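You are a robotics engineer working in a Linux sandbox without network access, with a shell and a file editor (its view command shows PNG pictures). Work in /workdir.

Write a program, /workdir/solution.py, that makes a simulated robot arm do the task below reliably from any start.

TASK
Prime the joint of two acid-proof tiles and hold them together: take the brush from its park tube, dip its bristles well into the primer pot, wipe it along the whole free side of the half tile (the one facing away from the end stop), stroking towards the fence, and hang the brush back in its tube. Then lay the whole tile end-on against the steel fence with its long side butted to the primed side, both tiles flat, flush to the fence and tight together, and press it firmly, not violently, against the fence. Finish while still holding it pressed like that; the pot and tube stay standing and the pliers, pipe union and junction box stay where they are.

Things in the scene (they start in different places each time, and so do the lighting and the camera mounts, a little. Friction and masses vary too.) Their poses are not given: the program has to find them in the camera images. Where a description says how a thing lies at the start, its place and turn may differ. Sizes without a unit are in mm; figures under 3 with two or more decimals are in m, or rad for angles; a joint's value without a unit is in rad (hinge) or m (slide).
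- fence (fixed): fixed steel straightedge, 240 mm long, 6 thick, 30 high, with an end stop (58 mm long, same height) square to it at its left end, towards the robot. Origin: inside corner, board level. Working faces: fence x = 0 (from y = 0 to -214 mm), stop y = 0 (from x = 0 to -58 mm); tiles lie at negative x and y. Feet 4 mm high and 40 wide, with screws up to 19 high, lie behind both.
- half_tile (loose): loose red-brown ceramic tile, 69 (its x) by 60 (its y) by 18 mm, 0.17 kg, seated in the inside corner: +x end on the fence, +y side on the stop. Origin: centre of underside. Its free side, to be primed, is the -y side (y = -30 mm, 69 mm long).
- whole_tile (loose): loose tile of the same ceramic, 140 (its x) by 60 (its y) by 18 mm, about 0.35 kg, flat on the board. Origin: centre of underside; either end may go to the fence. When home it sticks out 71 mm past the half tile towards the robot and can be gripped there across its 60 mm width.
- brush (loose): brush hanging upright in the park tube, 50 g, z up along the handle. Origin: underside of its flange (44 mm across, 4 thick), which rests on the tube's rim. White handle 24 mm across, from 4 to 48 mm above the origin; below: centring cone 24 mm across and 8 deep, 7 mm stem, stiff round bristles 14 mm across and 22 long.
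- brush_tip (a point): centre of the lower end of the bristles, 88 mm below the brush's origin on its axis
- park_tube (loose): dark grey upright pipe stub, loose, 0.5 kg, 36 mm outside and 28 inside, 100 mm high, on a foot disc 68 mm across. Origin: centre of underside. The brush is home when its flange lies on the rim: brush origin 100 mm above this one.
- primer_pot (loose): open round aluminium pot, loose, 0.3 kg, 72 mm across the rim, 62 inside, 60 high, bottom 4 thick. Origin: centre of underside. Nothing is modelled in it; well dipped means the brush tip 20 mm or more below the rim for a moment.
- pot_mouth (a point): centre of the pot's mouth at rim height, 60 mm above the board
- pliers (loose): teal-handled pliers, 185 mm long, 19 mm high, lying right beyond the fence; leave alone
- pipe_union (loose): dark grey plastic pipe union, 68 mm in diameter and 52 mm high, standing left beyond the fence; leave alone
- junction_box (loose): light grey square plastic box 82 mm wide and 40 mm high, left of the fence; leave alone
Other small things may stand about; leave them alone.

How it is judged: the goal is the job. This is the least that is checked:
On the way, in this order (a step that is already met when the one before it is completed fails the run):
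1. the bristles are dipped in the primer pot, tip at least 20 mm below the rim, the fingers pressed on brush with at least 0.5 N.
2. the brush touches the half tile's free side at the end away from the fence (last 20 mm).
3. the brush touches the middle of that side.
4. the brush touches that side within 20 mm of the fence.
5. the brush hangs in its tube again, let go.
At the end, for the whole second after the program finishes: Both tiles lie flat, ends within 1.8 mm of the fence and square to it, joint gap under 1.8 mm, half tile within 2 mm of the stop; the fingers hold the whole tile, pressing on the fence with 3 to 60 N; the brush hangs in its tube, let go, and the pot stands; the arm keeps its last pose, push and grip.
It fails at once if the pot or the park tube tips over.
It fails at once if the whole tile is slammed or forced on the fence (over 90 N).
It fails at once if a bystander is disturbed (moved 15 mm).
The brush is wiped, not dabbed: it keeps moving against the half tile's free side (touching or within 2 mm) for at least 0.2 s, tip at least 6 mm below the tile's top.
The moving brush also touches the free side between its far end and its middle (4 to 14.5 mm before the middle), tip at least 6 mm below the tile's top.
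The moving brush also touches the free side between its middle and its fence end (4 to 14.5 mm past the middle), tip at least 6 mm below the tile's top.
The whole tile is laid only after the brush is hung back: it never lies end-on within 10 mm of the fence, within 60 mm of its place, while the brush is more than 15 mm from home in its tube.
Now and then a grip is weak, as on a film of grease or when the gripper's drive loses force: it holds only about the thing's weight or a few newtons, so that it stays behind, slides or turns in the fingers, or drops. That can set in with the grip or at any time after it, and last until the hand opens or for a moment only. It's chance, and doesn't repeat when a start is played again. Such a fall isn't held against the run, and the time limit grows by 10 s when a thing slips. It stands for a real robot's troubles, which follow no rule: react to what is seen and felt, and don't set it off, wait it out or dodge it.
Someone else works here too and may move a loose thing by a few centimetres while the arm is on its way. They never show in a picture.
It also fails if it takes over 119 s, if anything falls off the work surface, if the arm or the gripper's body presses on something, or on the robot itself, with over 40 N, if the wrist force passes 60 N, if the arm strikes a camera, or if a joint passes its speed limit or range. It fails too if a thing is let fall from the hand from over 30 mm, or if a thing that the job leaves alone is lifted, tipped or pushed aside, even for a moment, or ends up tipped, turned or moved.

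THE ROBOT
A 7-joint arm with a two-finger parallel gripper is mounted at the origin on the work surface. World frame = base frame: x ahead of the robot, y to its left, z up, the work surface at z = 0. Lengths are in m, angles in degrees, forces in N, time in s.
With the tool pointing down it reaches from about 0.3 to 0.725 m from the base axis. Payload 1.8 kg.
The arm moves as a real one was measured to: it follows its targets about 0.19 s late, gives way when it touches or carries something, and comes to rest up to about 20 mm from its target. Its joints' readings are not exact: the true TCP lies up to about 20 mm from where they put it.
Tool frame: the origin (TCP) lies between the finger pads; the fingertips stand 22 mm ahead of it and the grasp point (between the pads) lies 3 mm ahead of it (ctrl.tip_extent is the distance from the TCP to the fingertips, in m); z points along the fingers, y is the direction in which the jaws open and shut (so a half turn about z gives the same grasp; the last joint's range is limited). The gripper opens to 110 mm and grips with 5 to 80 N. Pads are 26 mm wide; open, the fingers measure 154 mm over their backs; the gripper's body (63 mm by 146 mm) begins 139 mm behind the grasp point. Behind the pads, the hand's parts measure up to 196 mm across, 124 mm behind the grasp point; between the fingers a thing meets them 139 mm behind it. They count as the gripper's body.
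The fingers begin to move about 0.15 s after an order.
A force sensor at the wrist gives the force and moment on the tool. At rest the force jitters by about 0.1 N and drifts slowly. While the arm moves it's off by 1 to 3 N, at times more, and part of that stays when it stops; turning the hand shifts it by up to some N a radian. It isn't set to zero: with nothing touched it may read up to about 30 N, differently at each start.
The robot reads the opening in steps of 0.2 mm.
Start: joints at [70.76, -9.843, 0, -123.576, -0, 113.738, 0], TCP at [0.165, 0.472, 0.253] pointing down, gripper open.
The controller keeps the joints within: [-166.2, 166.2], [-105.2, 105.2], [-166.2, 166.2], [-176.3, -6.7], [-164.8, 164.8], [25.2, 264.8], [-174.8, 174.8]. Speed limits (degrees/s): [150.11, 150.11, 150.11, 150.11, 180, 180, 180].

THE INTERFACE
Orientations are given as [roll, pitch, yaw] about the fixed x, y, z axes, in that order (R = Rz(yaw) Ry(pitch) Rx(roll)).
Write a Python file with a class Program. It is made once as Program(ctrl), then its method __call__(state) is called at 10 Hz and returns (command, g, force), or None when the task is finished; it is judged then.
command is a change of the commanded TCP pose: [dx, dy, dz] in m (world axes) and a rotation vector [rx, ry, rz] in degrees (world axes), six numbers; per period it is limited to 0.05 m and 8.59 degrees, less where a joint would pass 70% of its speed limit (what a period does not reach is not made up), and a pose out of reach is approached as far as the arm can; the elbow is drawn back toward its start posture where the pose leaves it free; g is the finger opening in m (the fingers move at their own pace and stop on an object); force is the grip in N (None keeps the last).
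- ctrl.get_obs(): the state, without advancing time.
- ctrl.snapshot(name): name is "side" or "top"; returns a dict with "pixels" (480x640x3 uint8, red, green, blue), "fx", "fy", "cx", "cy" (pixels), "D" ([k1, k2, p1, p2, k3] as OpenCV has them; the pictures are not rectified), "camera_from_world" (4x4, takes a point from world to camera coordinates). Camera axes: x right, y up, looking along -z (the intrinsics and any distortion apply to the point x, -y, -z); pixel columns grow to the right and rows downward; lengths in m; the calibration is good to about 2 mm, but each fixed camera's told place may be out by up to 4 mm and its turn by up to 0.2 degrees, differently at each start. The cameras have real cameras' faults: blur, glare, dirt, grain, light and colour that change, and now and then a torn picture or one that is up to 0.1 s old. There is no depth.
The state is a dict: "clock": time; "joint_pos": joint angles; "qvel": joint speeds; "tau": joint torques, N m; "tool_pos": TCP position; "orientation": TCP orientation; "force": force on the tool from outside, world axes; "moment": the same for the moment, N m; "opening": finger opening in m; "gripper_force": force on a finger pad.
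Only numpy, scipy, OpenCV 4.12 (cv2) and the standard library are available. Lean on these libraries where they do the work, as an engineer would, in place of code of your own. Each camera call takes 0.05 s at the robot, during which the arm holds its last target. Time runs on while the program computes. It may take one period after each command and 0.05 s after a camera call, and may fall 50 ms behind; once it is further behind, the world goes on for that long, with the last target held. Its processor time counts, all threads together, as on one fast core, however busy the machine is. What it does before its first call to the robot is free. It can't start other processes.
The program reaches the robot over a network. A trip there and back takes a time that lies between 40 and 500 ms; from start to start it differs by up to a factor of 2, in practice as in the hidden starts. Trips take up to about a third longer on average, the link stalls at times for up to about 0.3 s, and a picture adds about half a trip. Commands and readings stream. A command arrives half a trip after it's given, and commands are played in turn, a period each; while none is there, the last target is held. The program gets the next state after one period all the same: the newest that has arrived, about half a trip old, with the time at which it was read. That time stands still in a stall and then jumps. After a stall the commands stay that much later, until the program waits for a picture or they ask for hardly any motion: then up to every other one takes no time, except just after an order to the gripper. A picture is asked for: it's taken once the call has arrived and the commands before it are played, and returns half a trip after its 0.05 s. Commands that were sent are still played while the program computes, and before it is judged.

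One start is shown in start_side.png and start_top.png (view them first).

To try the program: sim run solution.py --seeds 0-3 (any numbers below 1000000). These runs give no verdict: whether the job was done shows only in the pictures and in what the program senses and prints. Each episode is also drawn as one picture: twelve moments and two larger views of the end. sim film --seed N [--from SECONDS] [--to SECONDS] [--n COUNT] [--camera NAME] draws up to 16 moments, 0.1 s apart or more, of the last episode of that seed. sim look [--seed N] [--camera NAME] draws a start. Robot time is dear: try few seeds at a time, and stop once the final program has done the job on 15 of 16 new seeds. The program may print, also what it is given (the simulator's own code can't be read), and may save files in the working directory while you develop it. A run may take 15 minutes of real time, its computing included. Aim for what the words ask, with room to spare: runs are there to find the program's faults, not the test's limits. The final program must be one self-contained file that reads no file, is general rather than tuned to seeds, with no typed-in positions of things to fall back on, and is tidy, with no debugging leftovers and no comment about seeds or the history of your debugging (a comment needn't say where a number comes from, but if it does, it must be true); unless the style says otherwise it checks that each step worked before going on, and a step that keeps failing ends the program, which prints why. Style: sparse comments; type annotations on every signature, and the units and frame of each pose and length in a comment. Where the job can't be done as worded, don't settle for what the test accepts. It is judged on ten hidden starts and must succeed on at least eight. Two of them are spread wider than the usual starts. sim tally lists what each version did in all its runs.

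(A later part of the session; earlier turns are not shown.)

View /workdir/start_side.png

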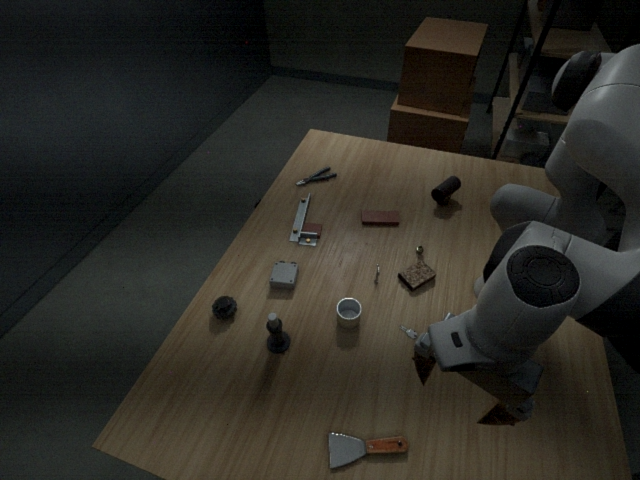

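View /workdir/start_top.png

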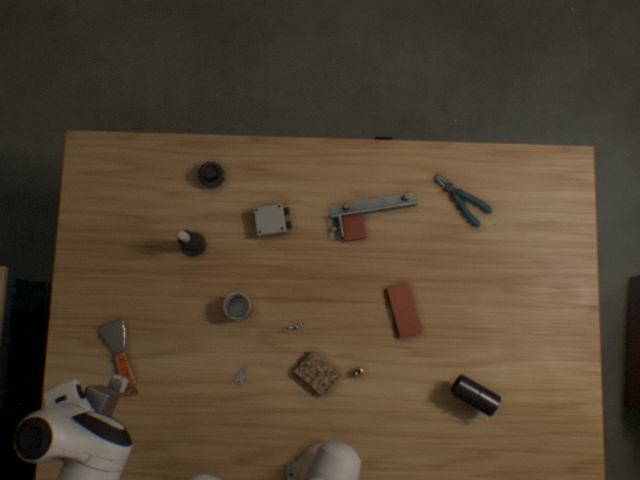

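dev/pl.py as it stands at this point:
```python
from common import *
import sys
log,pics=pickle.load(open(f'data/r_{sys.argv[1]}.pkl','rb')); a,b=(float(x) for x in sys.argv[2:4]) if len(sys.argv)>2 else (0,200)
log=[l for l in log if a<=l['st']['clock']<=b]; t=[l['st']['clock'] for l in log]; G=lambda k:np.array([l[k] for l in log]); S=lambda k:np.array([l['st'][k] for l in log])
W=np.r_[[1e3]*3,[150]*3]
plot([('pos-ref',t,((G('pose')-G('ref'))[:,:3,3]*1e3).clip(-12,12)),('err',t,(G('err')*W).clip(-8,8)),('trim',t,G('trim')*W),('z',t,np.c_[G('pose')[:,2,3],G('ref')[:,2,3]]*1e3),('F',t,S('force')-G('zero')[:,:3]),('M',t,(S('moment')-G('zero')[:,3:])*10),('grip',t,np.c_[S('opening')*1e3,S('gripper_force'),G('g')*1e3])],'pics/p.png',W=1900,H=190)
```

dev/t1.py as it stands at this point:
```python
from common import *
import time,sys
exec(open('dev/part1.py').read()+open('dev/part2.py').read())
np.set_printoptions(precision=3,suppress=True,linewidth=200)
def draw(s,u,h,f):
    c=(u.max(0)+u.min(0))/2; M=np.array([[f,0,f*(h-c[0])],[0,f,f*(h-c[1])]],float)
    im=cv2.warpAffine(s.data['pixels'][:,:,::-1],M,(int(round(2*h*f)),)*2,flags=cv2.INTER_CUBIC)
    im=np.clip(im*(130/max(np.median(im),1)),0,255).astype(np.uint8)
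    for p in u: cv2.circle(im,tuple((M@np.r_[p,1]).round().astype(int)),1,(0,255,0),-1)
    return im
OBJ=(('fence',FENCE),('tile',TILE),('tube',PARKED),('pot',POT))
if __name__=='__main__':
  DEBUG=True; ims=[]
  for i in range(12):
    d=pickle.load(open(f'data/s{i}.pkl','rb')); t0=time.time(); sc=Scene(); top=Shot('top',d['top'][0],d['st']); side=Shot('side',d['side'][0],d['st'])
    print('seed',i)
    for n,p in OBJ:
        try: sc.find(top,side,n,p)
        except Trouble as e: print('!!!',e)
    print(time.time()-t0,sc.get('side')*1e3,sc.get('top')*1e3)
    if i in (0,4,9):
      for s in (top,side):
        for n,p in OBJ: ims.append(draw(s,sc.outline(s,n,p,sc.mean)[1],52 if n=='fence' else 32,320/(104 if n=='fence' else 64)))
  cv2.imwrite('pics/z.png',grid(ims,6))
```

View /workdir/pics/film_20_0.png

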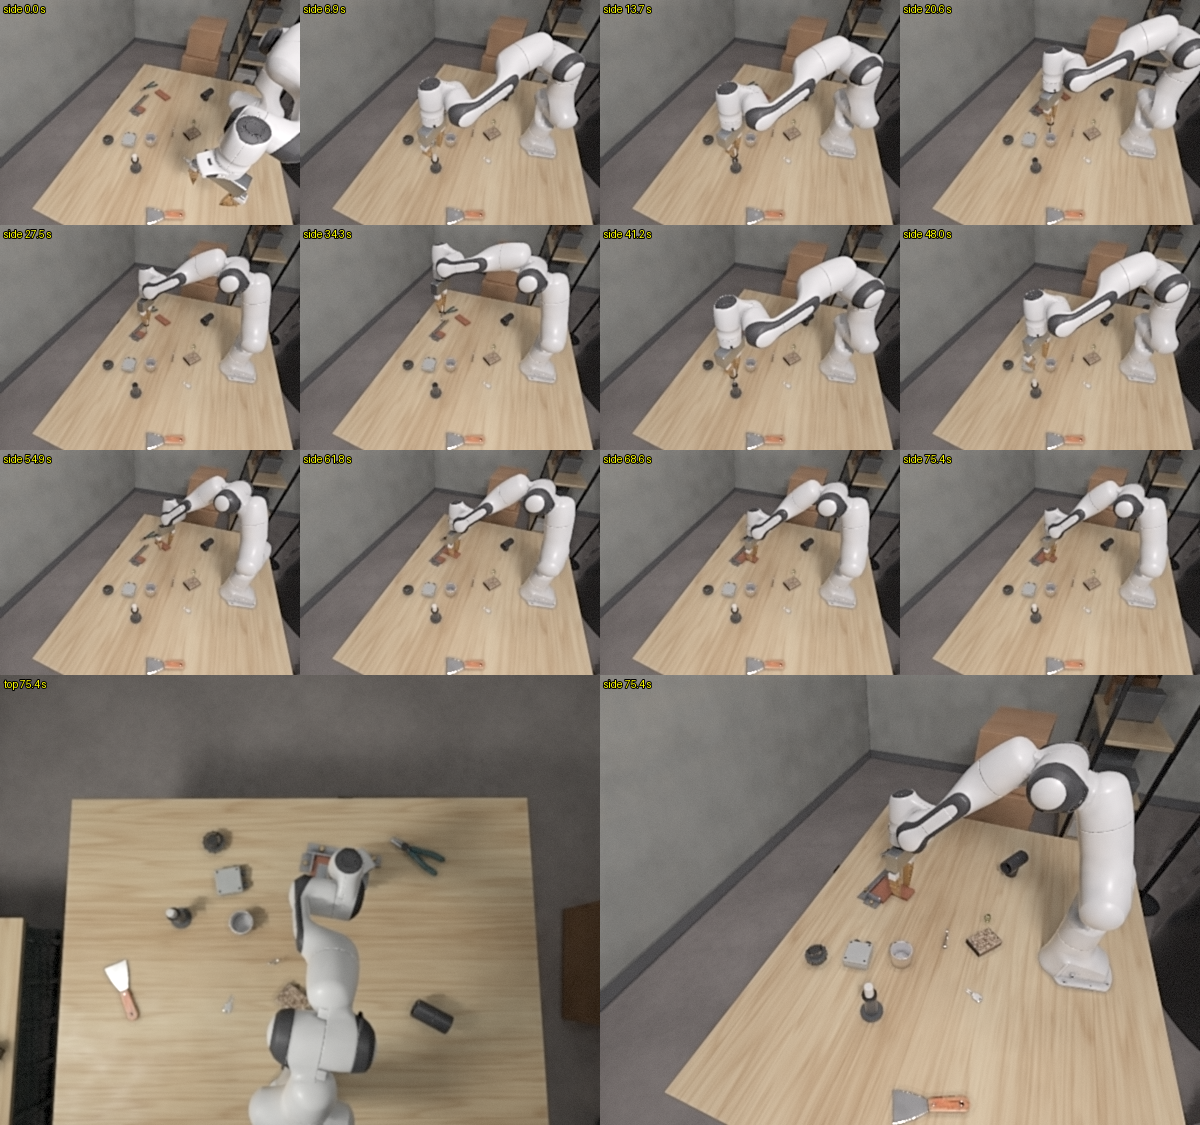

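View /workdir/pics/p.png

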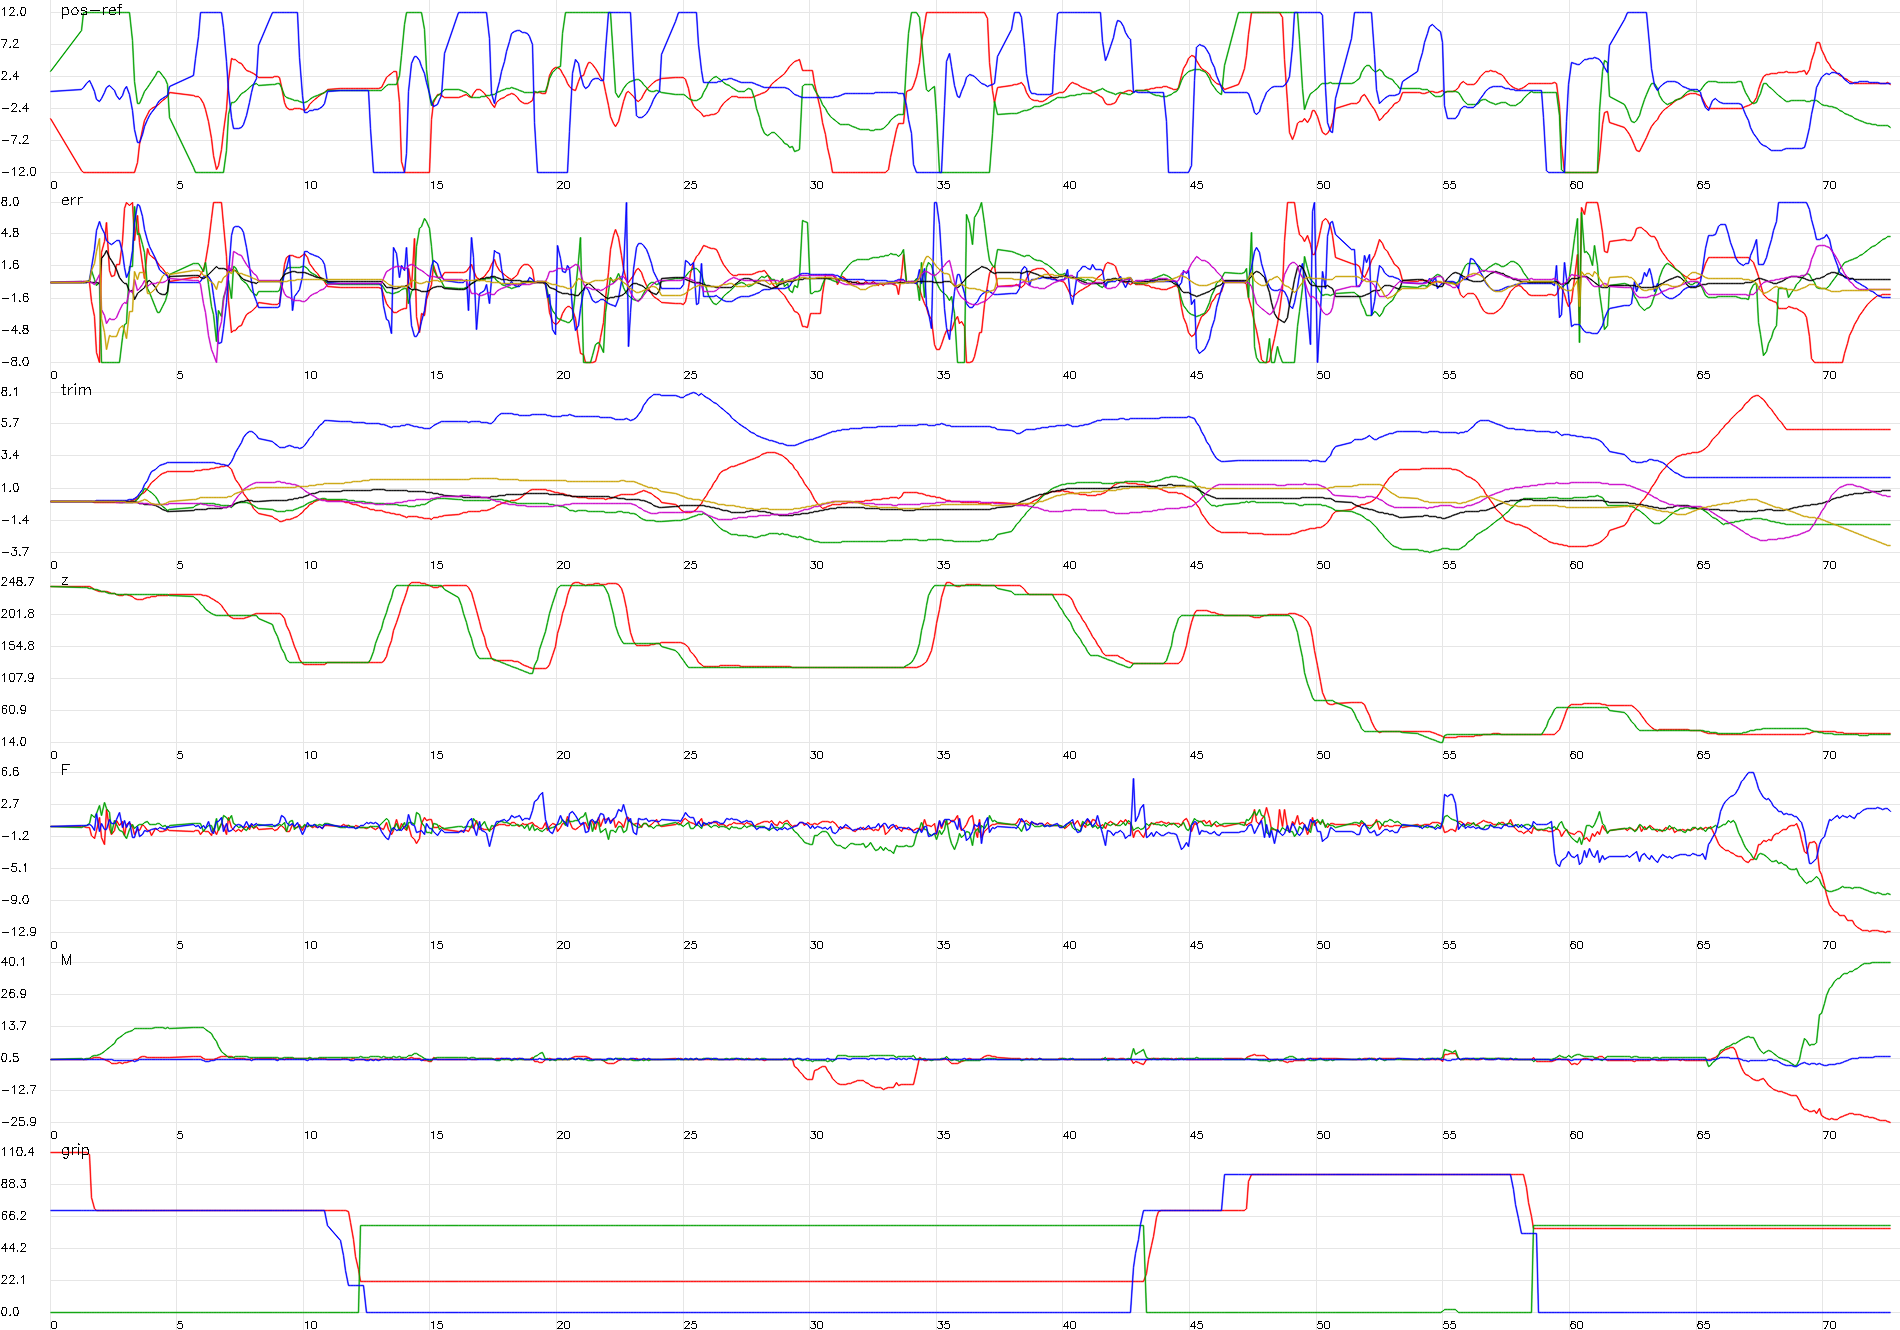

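```bash
cd /workdir; sim run dev/dbg.py --seeds 2-9 > out1.txt; grep -vE "s    \[|drawn|calib" out1.txt | cut -c1-150
```

```text
seed 2: ran (87.22 s, 1.07 s of it while the program computed)
  peaks (forces smoothed over 0.04 s; joint_speed as a share of its limit): {'wrist_N': 16.63, 'joint_speed': 0.49}; upsets: ['primer_pot was moved 19
  printed:
     10.5 s    tube 0.73 [ 0.05 -0.46]
     14.5 s    tube 0.70 [ 0.29 -0.04]
     17.1 s  brush taken
     20.0 s    pot 0.76 [ 17.22 -10.34]
     20.0 s  the pot has moved by 20 mm
     22.0 s    pot 0.74 [ 0.01 -0.08]
     22.0 s    held 0.59 [ 0.47  0.   -0.21 -0.04  2.37 -0.  ]
     25.0 s  pot bottom True 0.6
     26.1 s  brush dipped
     31.6 s    held 0.54 [ 2.41 -0.    0.53 -0.07  6.77 -0.  ]
     36.6 s  side True [-63.81 -67.75   6.22]
     42.0 s  side wiped
     46.2 s    tube 0.74 [-0.56  0.36]
     46.2 s    held 0.54 [ 1.16  0.    0.06 -0.05 -0.89  0.01]
     52.2 s  rim True [ 0.65 -0.3   1.28]
     55.6 s    tube 0.73 [ 0.88 -0.19]
     55.6 s  brush hung back
     60.7 s    tile 0.65 [-0.09 -0.31 -3.11]
     63.3 s    tile 0.55 [ 0.31  0.49 -4.23]
     64.6 s  board True -0.2
     69.2 s  tile taken
     73.0 s    held 0.56 [ 0.09  0.    0.18  0.04 21.83  0.03]
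     73.0 s  weight [-0.38  0.38 -3.38  0.01  0.13 -0.01]
     84.9 s    held 0.41 [ 0.62 -0.    1.26  0.04  8.75  0.03]
     85.6 s  done [ 0.55  0.48 -1.21 -0.1   1.28 -0.08]
    /workdir/data/r_18149.pkl
seed 3: ran (63.83 s, 1.2 s of it while the program computed)
  peaks (forces smoothed over 0.04 s; joint_speed as a share of its limit): {'wrist_N': 24.4, 'joint_speed': 0.29}; upsets: ['primer_pot was moved 25 
  printed:
      7.1 s    tube 0.71 [ 0.83 -0.09]
     11.0 s    tube 0.71 [0.19 0.64]
     13.6 s  brush taken
     16.0 s    pot 0.77 [-14.06  21.58]
     16.0 s  the pot has moved by 26 mm
     17.5 s    pot 0.75 [-0.44  0.04]
     17.5 s    held 0.00 [0. 0. 0. 0. 0. 0.]
     21.4 s  pot bottom False -7.6
     22.6 s  brush dipped
     26.7 s    held 0.00 [0. 0. 0. 0. 0. 0.]
     31.5 s  side False [-62.83 -59.33   5.94]
     37.4 s  side wiped
     40.6 s    tube 0.66 [-0.33 -0.08]
     40.6 s    held 0.00 [0. 0. 0. 0. 0. 0.]
     45.7 s  rim True [ 2.45  1.48 36.07]
     48.5 s    tube 0.72 [-0.37  1.55]
     48.5 s  brush hung back
     54.0 s    tile 0.68 [ 0.96 -0.53 -3.54]
     57.2 s    tile 0.64 [ 0.12 -0.27  7.86]
     58.4 s  board True -1.5
     62.3 s  giving up: the fingers closed to 55 mm
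    /workdir/data/r_18150.pkl
seed 4: ran (84.87 s, 1.13 s of it while the program computed)
  peaks (forces smoothed over 0.04 s; joint_speed as a share of its limit): {'wrist_N': 17.78, 'joint_speed': 0.39}
  printed:
      9.6 s    tube 0.73 [0.48 0.08]
     13.5 s    tube 0.66 [ 0.07 -0.09]
     16.0 s  brush taken
     18.8 s    pot 0.64 [-2.31 -1.92]
     18.8 s    held 0.58 [-0.62  0.   -0.4   0.01  8.31  0.  ]
     22.1 s  pot bottom True -0.9
     23.2 s  brush dipped
     26.7 s    held 0.60 [-0.29  0.   -1.12 -0.07  6.64  0.  ]
     31.5 s  side True [-62.46 -67.45   6.17]
     36.9 s  side wiped
     40.4 s    tube 0.71 [-0.34  0.4 ]
     40.4 s    held 0.54 [-0.72  0.01 -1.71 -0.04  3.28 -0.  ]
     46.3 s  rim True [-0.   -0.43  1.82]
     49.8 s    tube 0.74 [ 0.69 -0.15]
     49.8 s  brush hung back
     56.1 s    tile 0.78 [ 1.82  0.97 10.45]
     59.8 s    tile 0.77 [-0.1   0.16 -2.09]
     61.0 s  board True 0.3
     65.7 s  tile taken
     70.6 s    held 0.71 [ 0.42 -0.    1.22  0.04  1.7  -0.16]
     70.6 s  weight [ 0.06 -0.03 -3.12 -0.01  0.06  0.03]
     82.7 s    held 0.46 [ 0.92 -0.    1.07  0.1  25.89 -0.27]
     83.3 s  done [ 2.82  0.49 -0.68 -0.03 -1.08  0.02]
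    /workdir/data/r_18148.pkl
seed 5: ran (74.43 s, 1.23 s of it while the program computed)
  peaks (forces smoothed over 0.04 s; joint_speed as a share of its limit): {'wrist_N': 15.22, 'joint_speed': 0.57}
  printed:
      7.5 s    tube 0.73 [ 0.49 -0.31]
     11.3 s    tube 0.72 [0.11 0.14]
     13.7 s  brush taken
     16.5 s    pot 0.72 [-1.08 -0.91]
     16.5 s    held 0.63 [ 0.14  0.   -1.28 -0.1   5.51 -0.01]
     19.7 s  pot bottom True 0.2
     20.8 s  brush dipped
     24.7 s    held 0.66 [-0.63  0.   -1.11 -0.12  8.82 -0.01]
     27.9 s  side True [-63.06 -67.78   7.33]
     33.3 s  side wiped
     36.3 s    tube 0.72 [-0.69  0.88]
     36.3 s    held 0.66 [ 0.46  0.   -0.9  -0.04 -3.44 -0.01]
     41.8 s  rim True [ 0.22 -0.37  0.63]
     44.6 s    tube 0.73 [ 0.55 -0.33]
     44.6 s  brush hung back
     49.5 s    tile 0.75 [-0.26  1.01  6.04]
     52.4 s    tile 0.70 [-0.03 -0.05 -1.87]
     53.5 s  board True -0.0
     58.1 s  tile taken
     61.2 s    held 0.63 [ 1.41 -0.    0.97  0.05 20.78 -0.1 ]
     61.2 s  weight [ 0.16  0.05 -2.59  0.01  0.07  0.03]
     72.6 s    held 0.44 [-0.1  -0.    1.51  0.02 46.32 -0.11]
     73.0 s  done [ 0.1   0.49 -0.68 -0.1  -1.16 -0.02]
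    /workdir/data/r_18151.pkl
seed 6: ran (85.5 s, 0.97 s of it while the program computed)
  peaks (forces smoothed over 0.04 s; joint_speed as a share of its limit): {'wrist_N': 16.12, 'joint_speed': 0.49}
  printed:
      8.8 s    tube 0.73 [-0.29 -0.09]
     12.8 s    tube 0.67 [0.19 0.19]
     15.4 s  brush taken
     18.1 s    pot 0.72 [-1.7   1.75]
     18.1 s    held 0.59 [-0.54  0.   -1.47 -0.11 23.68  0.  ]
     21.4 s  pot bottom True 0.5
     22.5 s  brush dipped
     27.2 s    held 0.60 [-0.27  0.   -1.67 -0.12 20.27 -0.  ]
     32.1 s  side True [-60.98 -65.9    6.77]
     37.5 s  side wiped
     42.5 s    tube 0.67 [-0.04  0.34]
     42.5 s    held 0.56 [ 0.04  0.01 -1.78 -0.1   5.74 -0.01]
     48.7 s  rim True [ 0.16 -0.38  1.25]
     52.0 s    tube 0.71 [ 0.45 -0.73]
     52.0 s  brush hung back
     58.6 s    tile 0.74 [ 0.82  0.95 -3.33]
     62.4 s    tile 0.69 [ 0.36  0.32 -0.77]
     63.4 s  board True 3.1
     68.0 s  tile taken
     72.9 s    held 0.74 [ 1.13  0.   -1.4   0.15 -7.5  -0.16]
     72.9 s  weight [ 0.55  0.29 -3.67 -0.    0.08 -0.08]
     83.6 s    held 0.63 [-2.26  0.   -1.78  0.28 41.1  -0.17]
     84.1 s  done [ 0.92  0.9   3.39  0.06 -2.55 -0.64]
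    /workdir/data/r_20812.pkl
seed 7: ran (76.03 s, 1.05 s of it while the program computed)
  peaks (forces smoothed over 0.04 s; joint_speed as a share of its limit): {'wrist_N': 15.87, 'joint_speed': 0.3}
  printed:
      8.8 s    tube 0.70 [ 0.41 -0.14]
     11.8 s    tube 0.65 [0.4  0.06]
     14.3 s  brush taken
     16.6 s    pot 0.71 [-0.38 -0.28]
     16.6 s    held 0.56 [ 0.3   0.   -0.29 -0.06 -6.4  -0.  ]
     19.8 s  pot bottom True 0.2
     20.9 s  brush dipped
     24.5 s    held 0.54 [-0.04  0.   -0.58 -0.05  3.04 -0.  ]
     27.9 s  side True [-64.35 -69.02   6.03]
     33.3 s  side wiped
     36.8 s    tube 0.70 [-0.8   0.68]
     36.8 s    held 0.61 [-0.12  0.   -1.12 -0.09 -3.49 -0.  ]
     42.8 s  rim True [0.95 0.15 0.8 ]
     46.0 s    tube 0.69 [ 1.08 -0.11]
     46.0 s  brush hung back
     50.9 s    tile 0.65 [ 0.51 -0.65 19.65]
     53.8 s    tile 0.60 [  0.11  -0.18 -11.53]
     55.0 s  board True 0.3
     59.7 s  tile taken
     63.0 s    held 0.66 [-0.11  0.    0.02 -0.01 10.54 -0.07]
     63.0 s  weight [-0.37 -0.68 -3.13 -0.03  0.08 -0.01]
     74.1 s    held 0.35 [ 1.33 -0.    0.47  0.03 41.04 -0.15]
     74.6 s  done [ 3.39 -0.7   0.3  -0.04 -1.35 -0.08]
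    /workdir/data/r_20816.pkl
seed 8: ran (64.38 s, 0.82 s of it while the program computed)
  peaks (forces smoothed over 0.04 s; joint_speed as a share of its limit): {'wrist_N': 4.59, 'joint_speed': 0.34}; upsets: ['primer_pot was moved 16 
  printed:
      8.9 s    tube 0.68 [ 0.57 -0.01]
     12.7 s    tube 0.66 [-0.08 -0.05]
     15.1 s  brush taken
     17.9 s    pot 0.64 [7.46 7.93]
     17.9 s  the pot has moved by 11 mm
     17.9 s    held 0.61 [-0.56 -0.01  4.22  0.04  5.16  0.  ]
     20.6 s  pot bottom True 3.0
     21.6 s  brush dipped
     25.9 s    held 0.60 [ 0.54 -0.01  5.29  0.01 -3.31  0.01]
     30.7 s  side True [-61.47 -64.56   6.79]
     36.1 s  side wiped
     40.1 s    tube 0.64 [-0.46  0.77]
     40.1 s    held 0.46 [-0.12  0.    2.65 -0.05  5.27  0.01]
     45.6 s  rim True [-0.28 -0.7   5.92]
     48.9 s    tube 0.68 [-0.   -0.98]
     48.9 s  brush hung back
     55.0 s    tile 0.74 [ 0.63  0.91 -1.25]
     57.7 s    tile 0.68 [ 0.03 -0.2   1.93]
     58.8 s  board True 1.0
     62.8 s  giving up: the fingers closed to 55 mm
    /workdir/data/r_21126.pkl
seed 9: ran (77.3 s, 0.86 s of it while the program computed)
  peaks (forces smoothed over 0.04 s; joint_speed as a share of its limit): {'wrist_N': 16.62, 'joint_speed': 0.34}; upsets: ['primer_pot was moved 22
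  printed:
      8.7 s    tube 0.68 [ 0.12 -0.88]
     11.7 s    tube 0.68 [0.53 0.56]
     14.2 s  brush taken
     17.4 s    pot 0.68 [-0.34  0.96]
     17.4 s    held 0.57 [-0.61  0.    0.24  0.08 -3.67  0.  ]
     20.5 s  pot bottom True 0.4
     21.6 s  brush dipped
     25.0 s    held 0.64 [ 0.    0.    0.47  0.07 -4.3   0.  ]
     28.3 s  side True [-62.46 -68.39   7.54]
     33.6 s  side wiped
     36.3 s    tube 0.71 [-0.33  0.33]
     36.3 s    held 0.59 [ 0.14  0.   -0.1   0.03 -8.32 -0.  ]
     41.9 s  rim True [ 0.48 -0.56 -0.25]
     45.5 s    tube 0.69 [ 0.93 -0.75]
     45.5 s  brush hung back
     50.1 s    tile 0.67 [ 0.44 -0.55 -6.7 ]
     54.0 s    tile 0.63 [ 0.31  0.27 -2.26]
     55.1 s  board True -0.2
     60.0 s  tile taken
     64.8 s    held 0.71 [ 0.34  0.   -0.01  0.01  7.34  0.04]
     64.8 s  weight [ 0.75 -0.42 -3.04 -0.04  0.04 -0.01]
     75.3 s    held 0.51 [ 0.58 -0.    0.01  0.02 18.72  0.06]
     75.8 s  done [ 0.78  0.03  0.12  0.01 -0.25 -0.11]
    /workdir/data/r_21382.pkl
8 run
```

```bash
cd /workdir; grep -E "upsets" out1.txt; grep -A75 "^seed 6: ran" out1.txt | tail -32; python3 dev/pl.py 18150; cp pics/p.png pics/p3.png; python3 dev/pl.py 21126
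```

View /workdir/pics/p3.png

View /workdir/pics/p.png

```text
  peaks (forces smoothed over 0.04 s; joint_speed as a share of its limit): {'wrist_N': 16.63, 'joint_speed': 0.49}; upsets: ['primer_pot was moved 19 mm at 11.4 s']
  peaks (forces smoothed over 0.04 s; joint_speed as a share of its limit): {'wrist_N': 24.4, 'joint_speed': 0.29}; upsets: ['primer_pot was moved 25 mm at 2.5 s']
  peaks (forces smoothed over 0.04 s; joint_speed as a share of its limit): {'wrist_N': 4.59, 'joint_speed': 0.34}; upsets: ['primer_pot was moved 16 mm at 10.0 s']
  peaks (forces smoothed over 0.04 s; joint_speed as a share of its limit): {'wrist_N': 16.62, 'joint_speed': 0.34}; upsets: ['primer_pot was moved 22 mm at 18.3 s']
     79.0 s    [-11.42   0.3    0.07  -0.07  -0.22  -0.1 ] [-0.62 -5.13  3.11] [-1.95  0.68 -0.28]
     79.5 s    [-11.2    0.4    0.2   -0.08  -0.23  -0.16] [-1.57 -5.31 -0.53] [-1.91  0.93 -0.42]
     80.0 s    [ 2.68 -0.06  8.29 -0.36 -1.41  0.19] [-5.22 -3.75 -2.83] [-1.38  2.53 -0.64]
     80.5 s    [ 2.89  0.51  6.61 -0.29 -1.22 -0.27] [-8.59 -4.1  -0.7 ] [-1.48  2.92 -0.66]
     81.0 s    [ 3.14  0.94  3.5  -0.17 -0.81 -0.71] [-12.32  -4.97   1.97] [-1.74  4.09 -0.51]
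     81.5 s    [ 3.14  0.97  1.96  0.02 -0.05 -0.71] [-13.76  -5.62   2.46] [-1.96  4.51 -0.47]
     82.0 s    [ 3.15  0.99  1.7   0.08  0.22 -0.71] [-13.97  -5.89   1.92] [-2.1   4.6  -0.47]
     82.5 s    [ 3.15  1.    1.69  0.08  0.23 -0.7 ] [-14.03  -5.82   2.19] [-2.11  4.61 -0.49]
     83.0 s    [ 3.14  1.01  1.69  0.07  0.23 -0.67] [-13.97  -5.71   2.15] [-2.1   4.54 -0.57]
     83.6 s    held 0.63 [-2.26  0.   -1.78  0.28 41.1  -0.17]
     84.1 s  done [ 0.92  0.9   3.39  0.06 -2.55 -0.64]
    /workdir/data/r_20812.pkl
seed 7: ran (76.03 s, 1.05 s of it while the program computed)
  peaks (forces smoothed over 0.04 s; joint_speed as a share of its limit): {'wrist_N': 15.87, 'joint_speed': 0.3}
  printed:
      6.0 s  calib [0.5533437132835388, 0.440251886844635] [-0.    0.3   0.43 -0.22  0.43 -1.5   0.84]
      8.8 s    tube 0.70 [ 0.41 -0.14]
     11.8 s    tube 0.65 [0.4  0.06]
     14.3 s  brush taken
     16.6 s    pot 0.71 [-0.38 -0.28]
     16.6 s    held 0.56 [ 0.3   0.   -0.29 -0.06 -6.4  -0.  ]
     19.8 s  pot bottom True 0.2
     20.9 s  brush dipped
     24.5 s    held 0.54 [-0.04  0.   -0.58 -0.05  3.04 -0.  ]
     27.9 s  side True [-64.35 -69.02   6.03]
     28.7 s    [-64.36 -68.97   6.01] [-0.25 -1.19  0.41]
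     29.0 s    [-63.4  -68.87   6.65] [-0.3  -1.94 -0.19]
     29.3 s    [-56.07 -68.69   8.5 ] [-0.94 -2.1   0.53]
     29.6 s    [-48.4  -68.42   7.85] [-1.29 -2.77  0.48]
     29.9 s    [-43.05 -68.29   7.33] [-1.02 -3.07  0.24]
     30.2 s    [-37.31 -68.26   6.87] [-1.01 -2.06  0.46]
     30.5 s    [-31.45 -68.23   6.48] [-0.82 -2.57  0.05]
```

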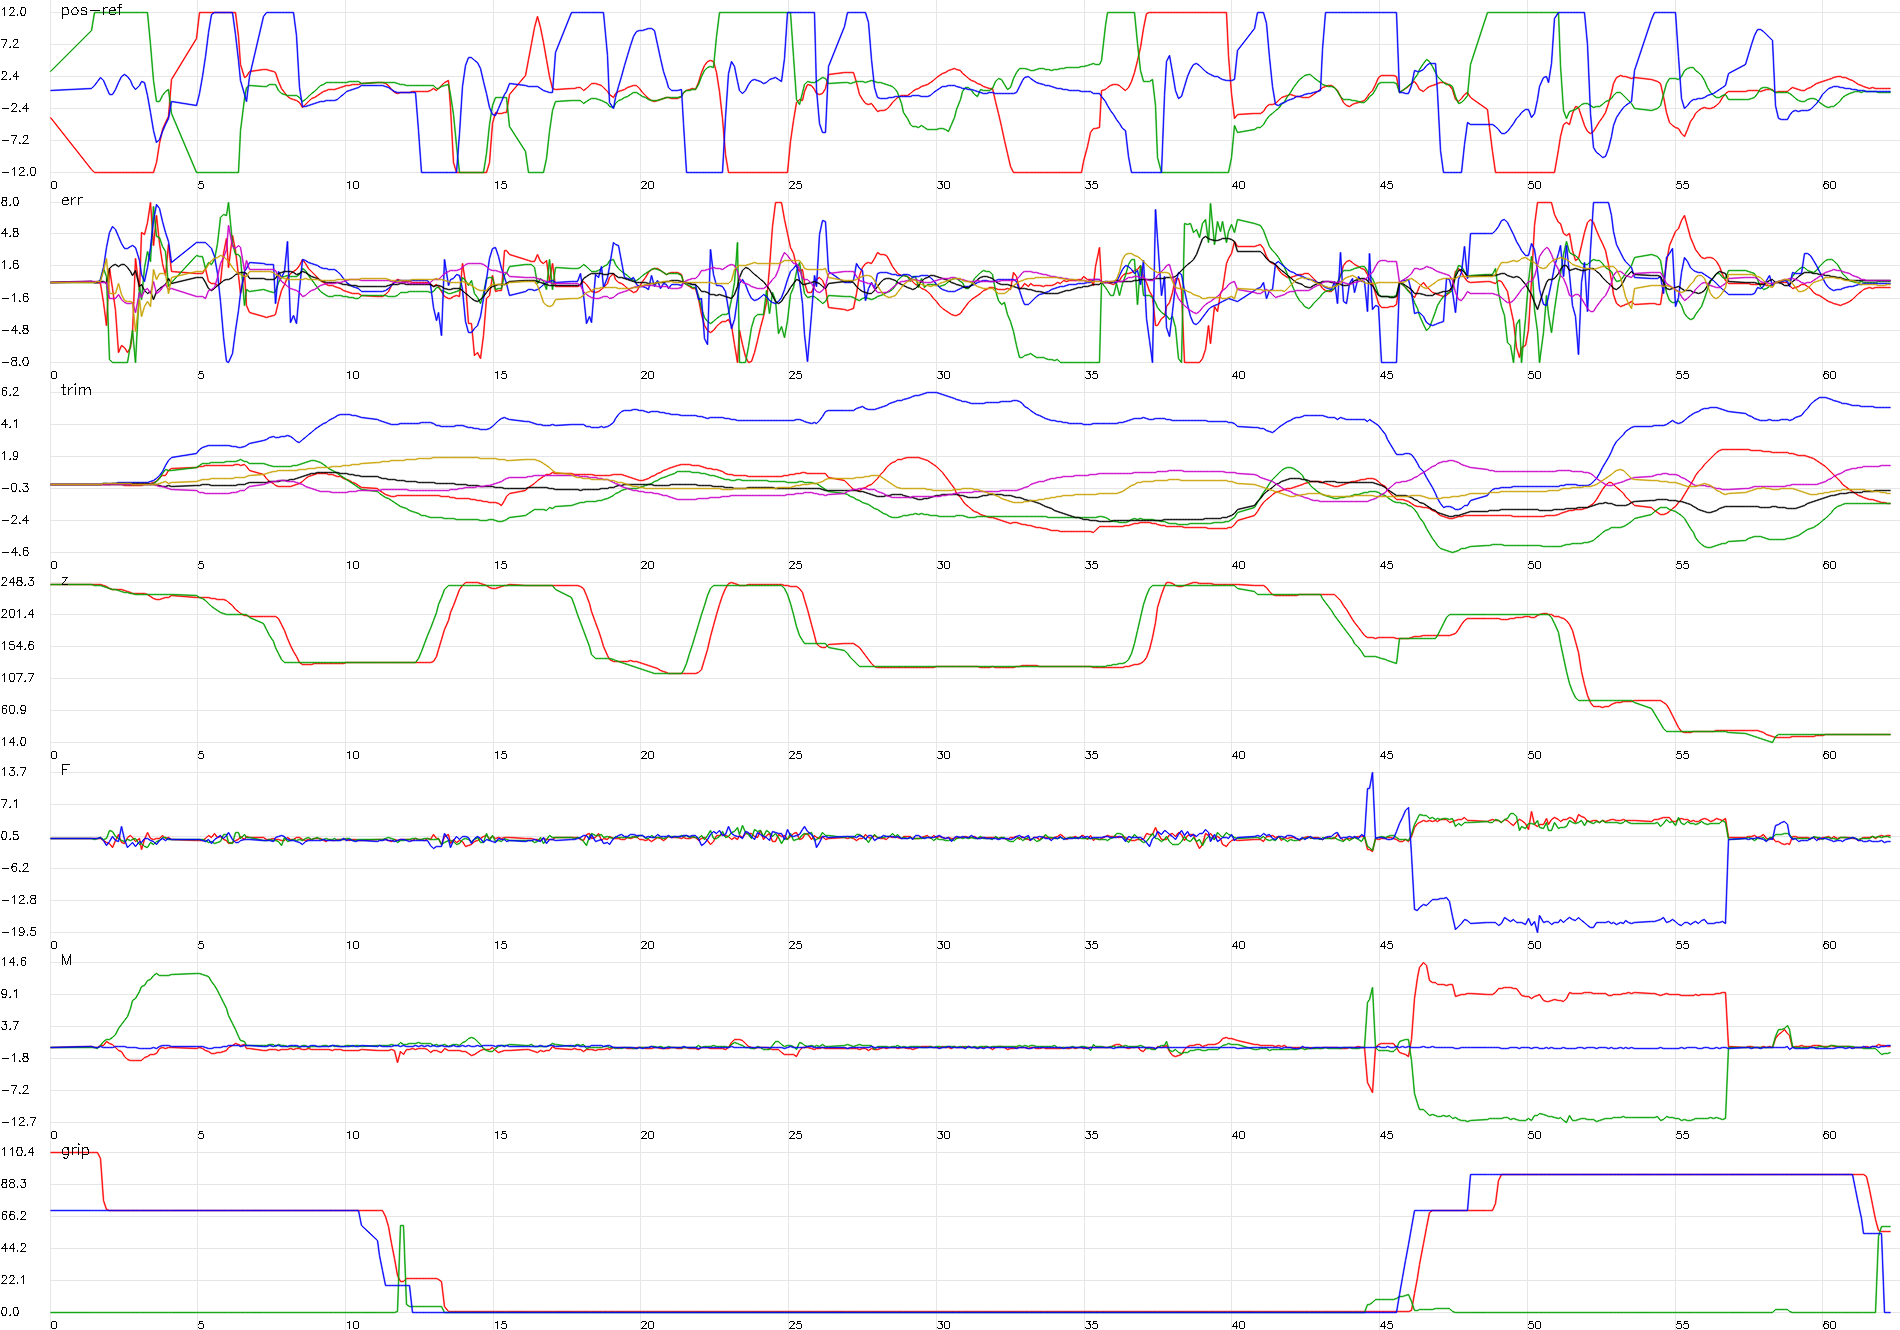

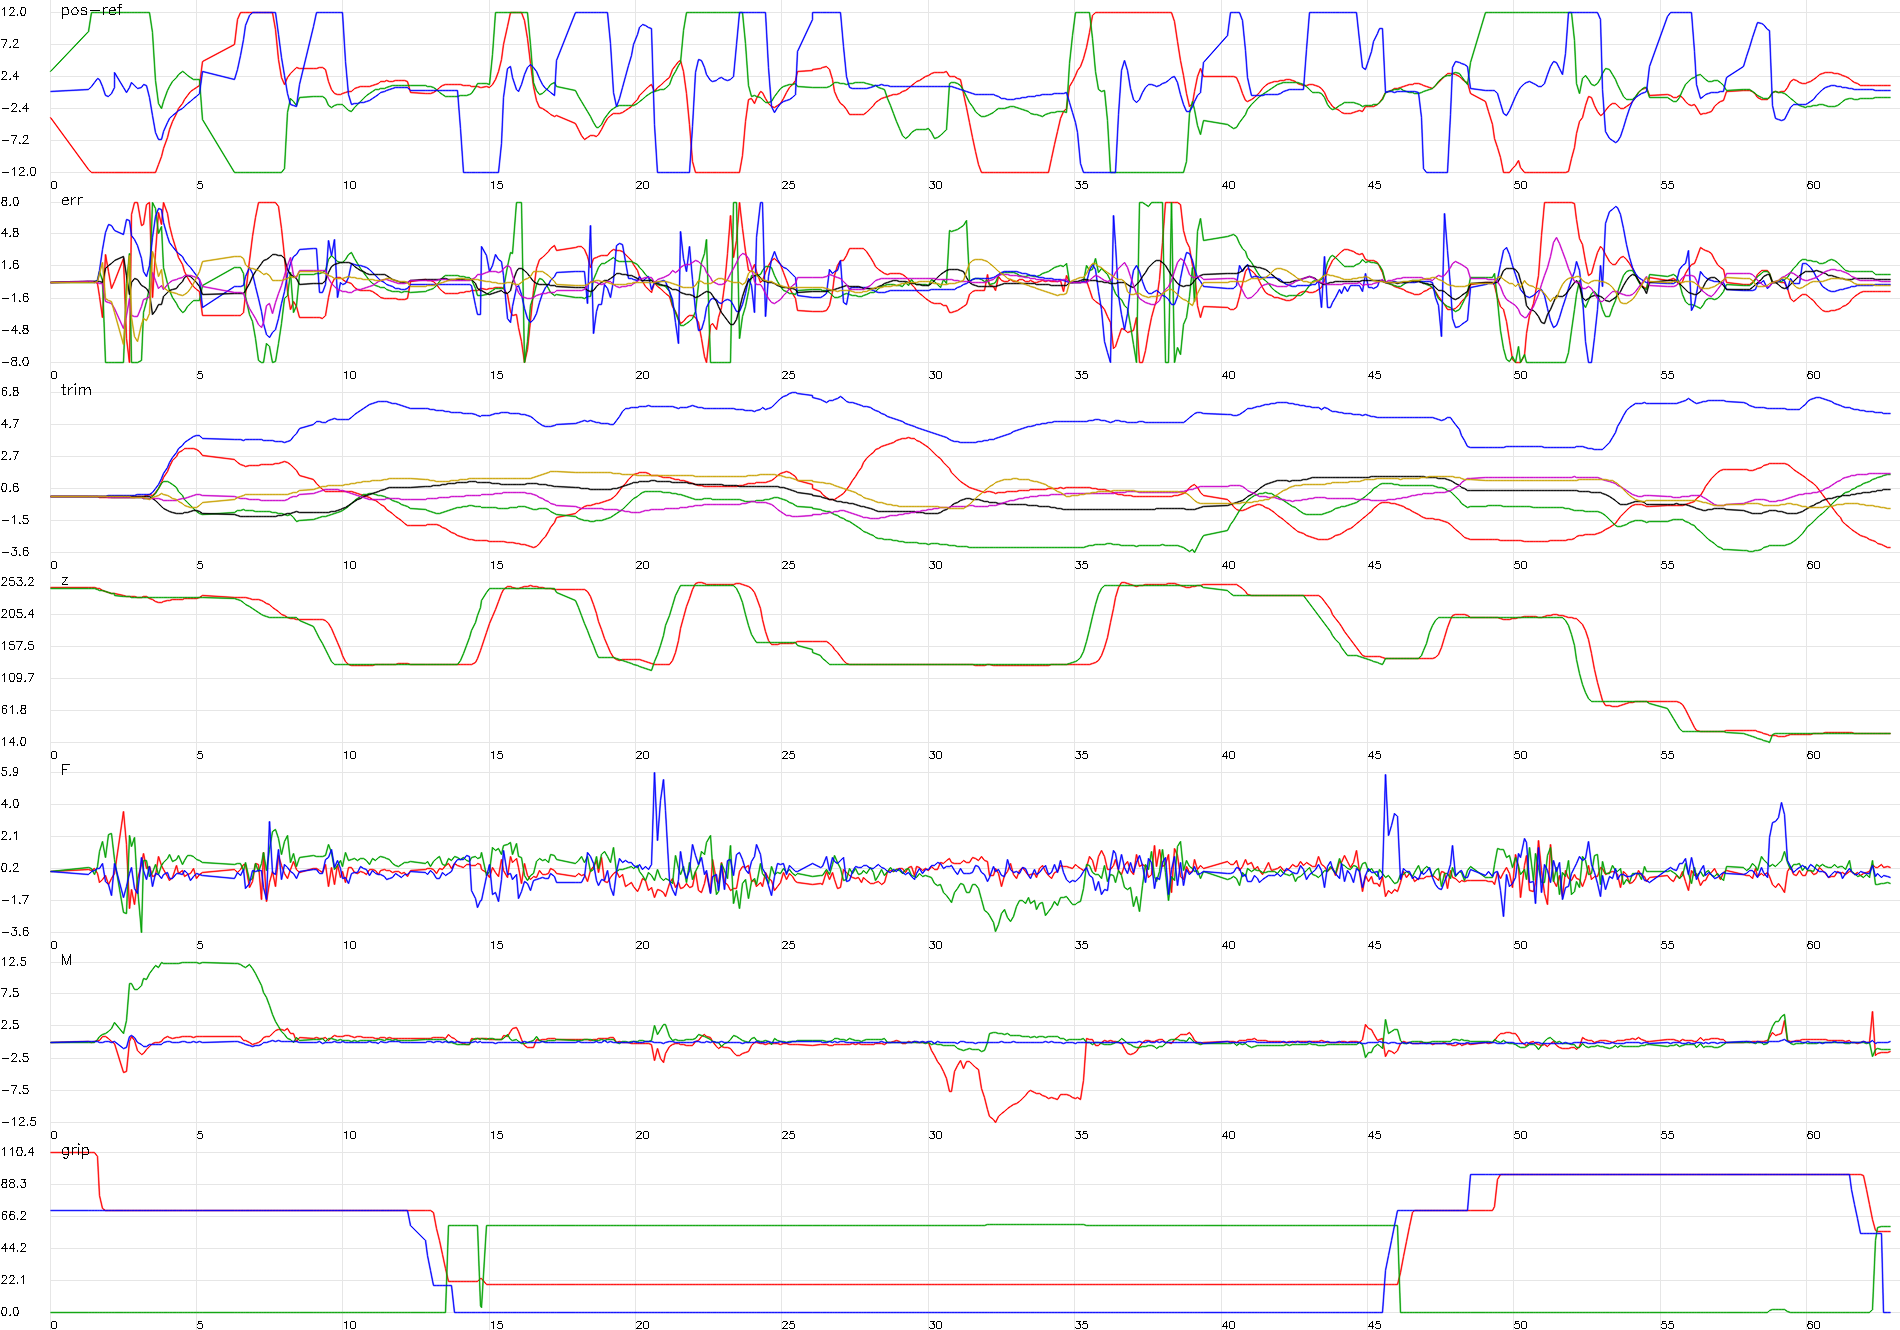

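```bash
cd /workdir; grep -E "upsets" out1.txt | cut -c100-; python3 - <<'E'
import pickle,numpy as np
for f in (15319,15321,18149,18150,18148,18151,20812,20816,21126,21382):
    log,_=pickle.load(open(f'data/r_{f}.pkl','rb')); last=None; o=[]
    for l in log:
        s=l['st']; v=(round(s['opening']*1e3,1),round(s['gripper_force']))
        if s['gripper_force']>2.5 and (last is None or abs(v[0]-last[0])>.3 or abs(v[1]-last[1])>2): o.append((round(s['clock'],1),)+v); last=v
    print(f,o)
E
cat > dev/ov.py <<'E'
exec(open('dev/t1.py').read().split("if __name__")[0])
ims=[]
for f in sys.argv[1:]:
    log,pics=pickle.load(open(f'data/r_{f}.pkl','rb'))
    for p in [p for p in pics if p[0]=='side'][-2:]:
        s=Shot(p[0],p[1],p[2]); sc=Scene(); sc.mean,sc.cov,sc.grip=p[3:]; sc.mean[sc.index['held']]=0
        ims.append(draw(s,sc.outline(s,'held',TILE,sc.mean)[1][::2],30,8))
cv2.imwrite('pics/z.png',grid(ims,4))
E
python3 dev/ov.py 18148 18151 20812 20816
```

View /workdir/pics/z.png

```text
nt_speed': 0.49}; upsets: ['primer_pot was moved 19 mm at 11.4 s']
t_speed': 0.29}; upsets: ['primer_pot was moved 25 mm at 2.5 s']
t_speed': 0.34}; upsets: ['primer_pot was moved 16 mm at 10.0 s']
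nt_speed': 0.34}; upsets: ['primer_pot was moved 22 mm at 18.3 s']
15319 [(12.4, 20.9, 60), (58.4, 59.0, 9), (58.5, 57.4, 60)]
15321 [(12.3, 20.9, 60), (58.6, 57.4, 60)]
18149 [(15.5, 21.6, 20), (15.6, 20.9, 60), (64.6, 95.0, 3), (68.2, 57.6, 37), (68.3, 57.4, 60)]
18150 [(11.9, 20.9, 60), (12.1, 22.8, 5), (13.3, 21.1, 4), (44.6, 0.5, 5), (44.9, 0.5, 9), (45.9, 0.5, 12), (46.1, 1.0, 7), (61.9, 55.9, 52), (62.0, 55.4, 59)]
18148 [(14.5, 20.9, 60), (61.1, 95.0, 3), (64.6, 57.4, 60)]
18151 [(12.1, 23.0, 4), (12.2, 20.9, 60), (53.6, 95.0, 3), (57.1, 57.4, 60)]
20812 [(13.8, 23.0, 4), (13.9, 20.9, 60), (63.8, 95.0, 3), (67.0, 57.4, 60)]
20816 [(12.8, 20.9, 60), (58.6, 57.4, 60)]
21126 [(13.6, 20.9, 60), (14.7, 22.8, 4), (14.9, 18.7, 60), (62.3, 56.2, 50), (62.4, 55.4, 58)]
21382 [(12.7, 20.9, 60), (55.5, 95.0, 3), (58.9, 57.4, 60)]
```

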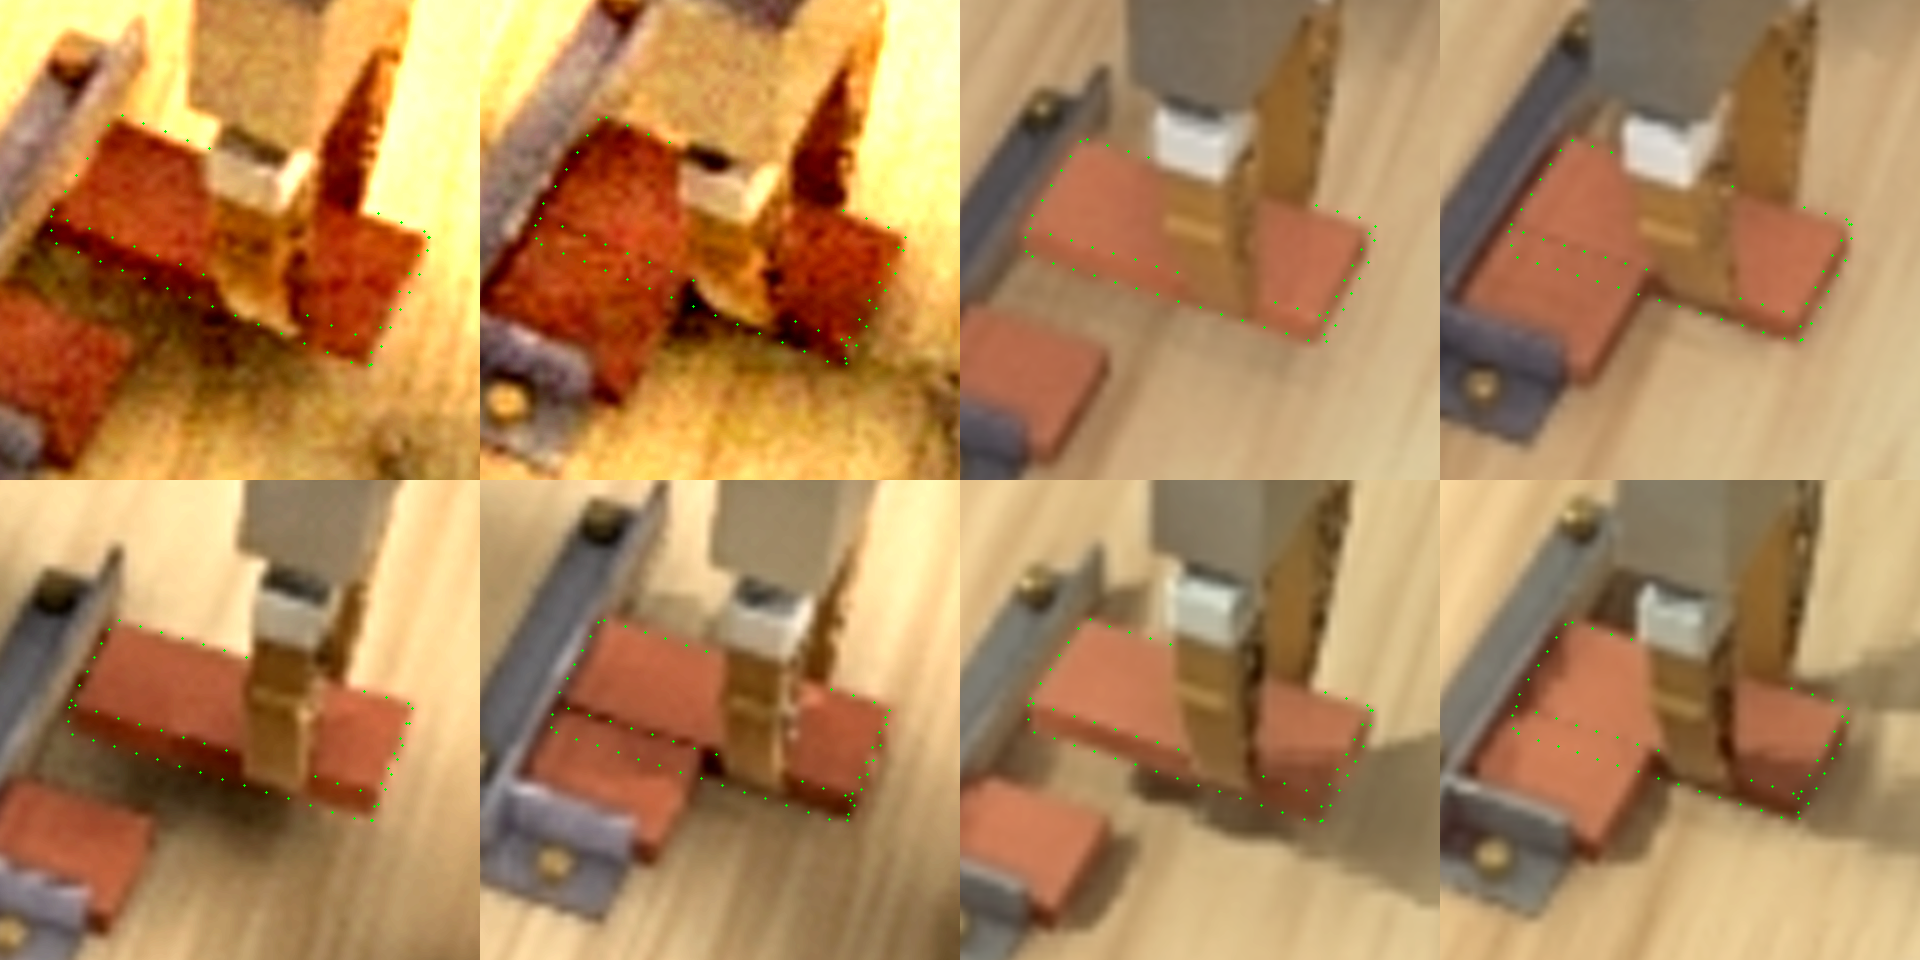

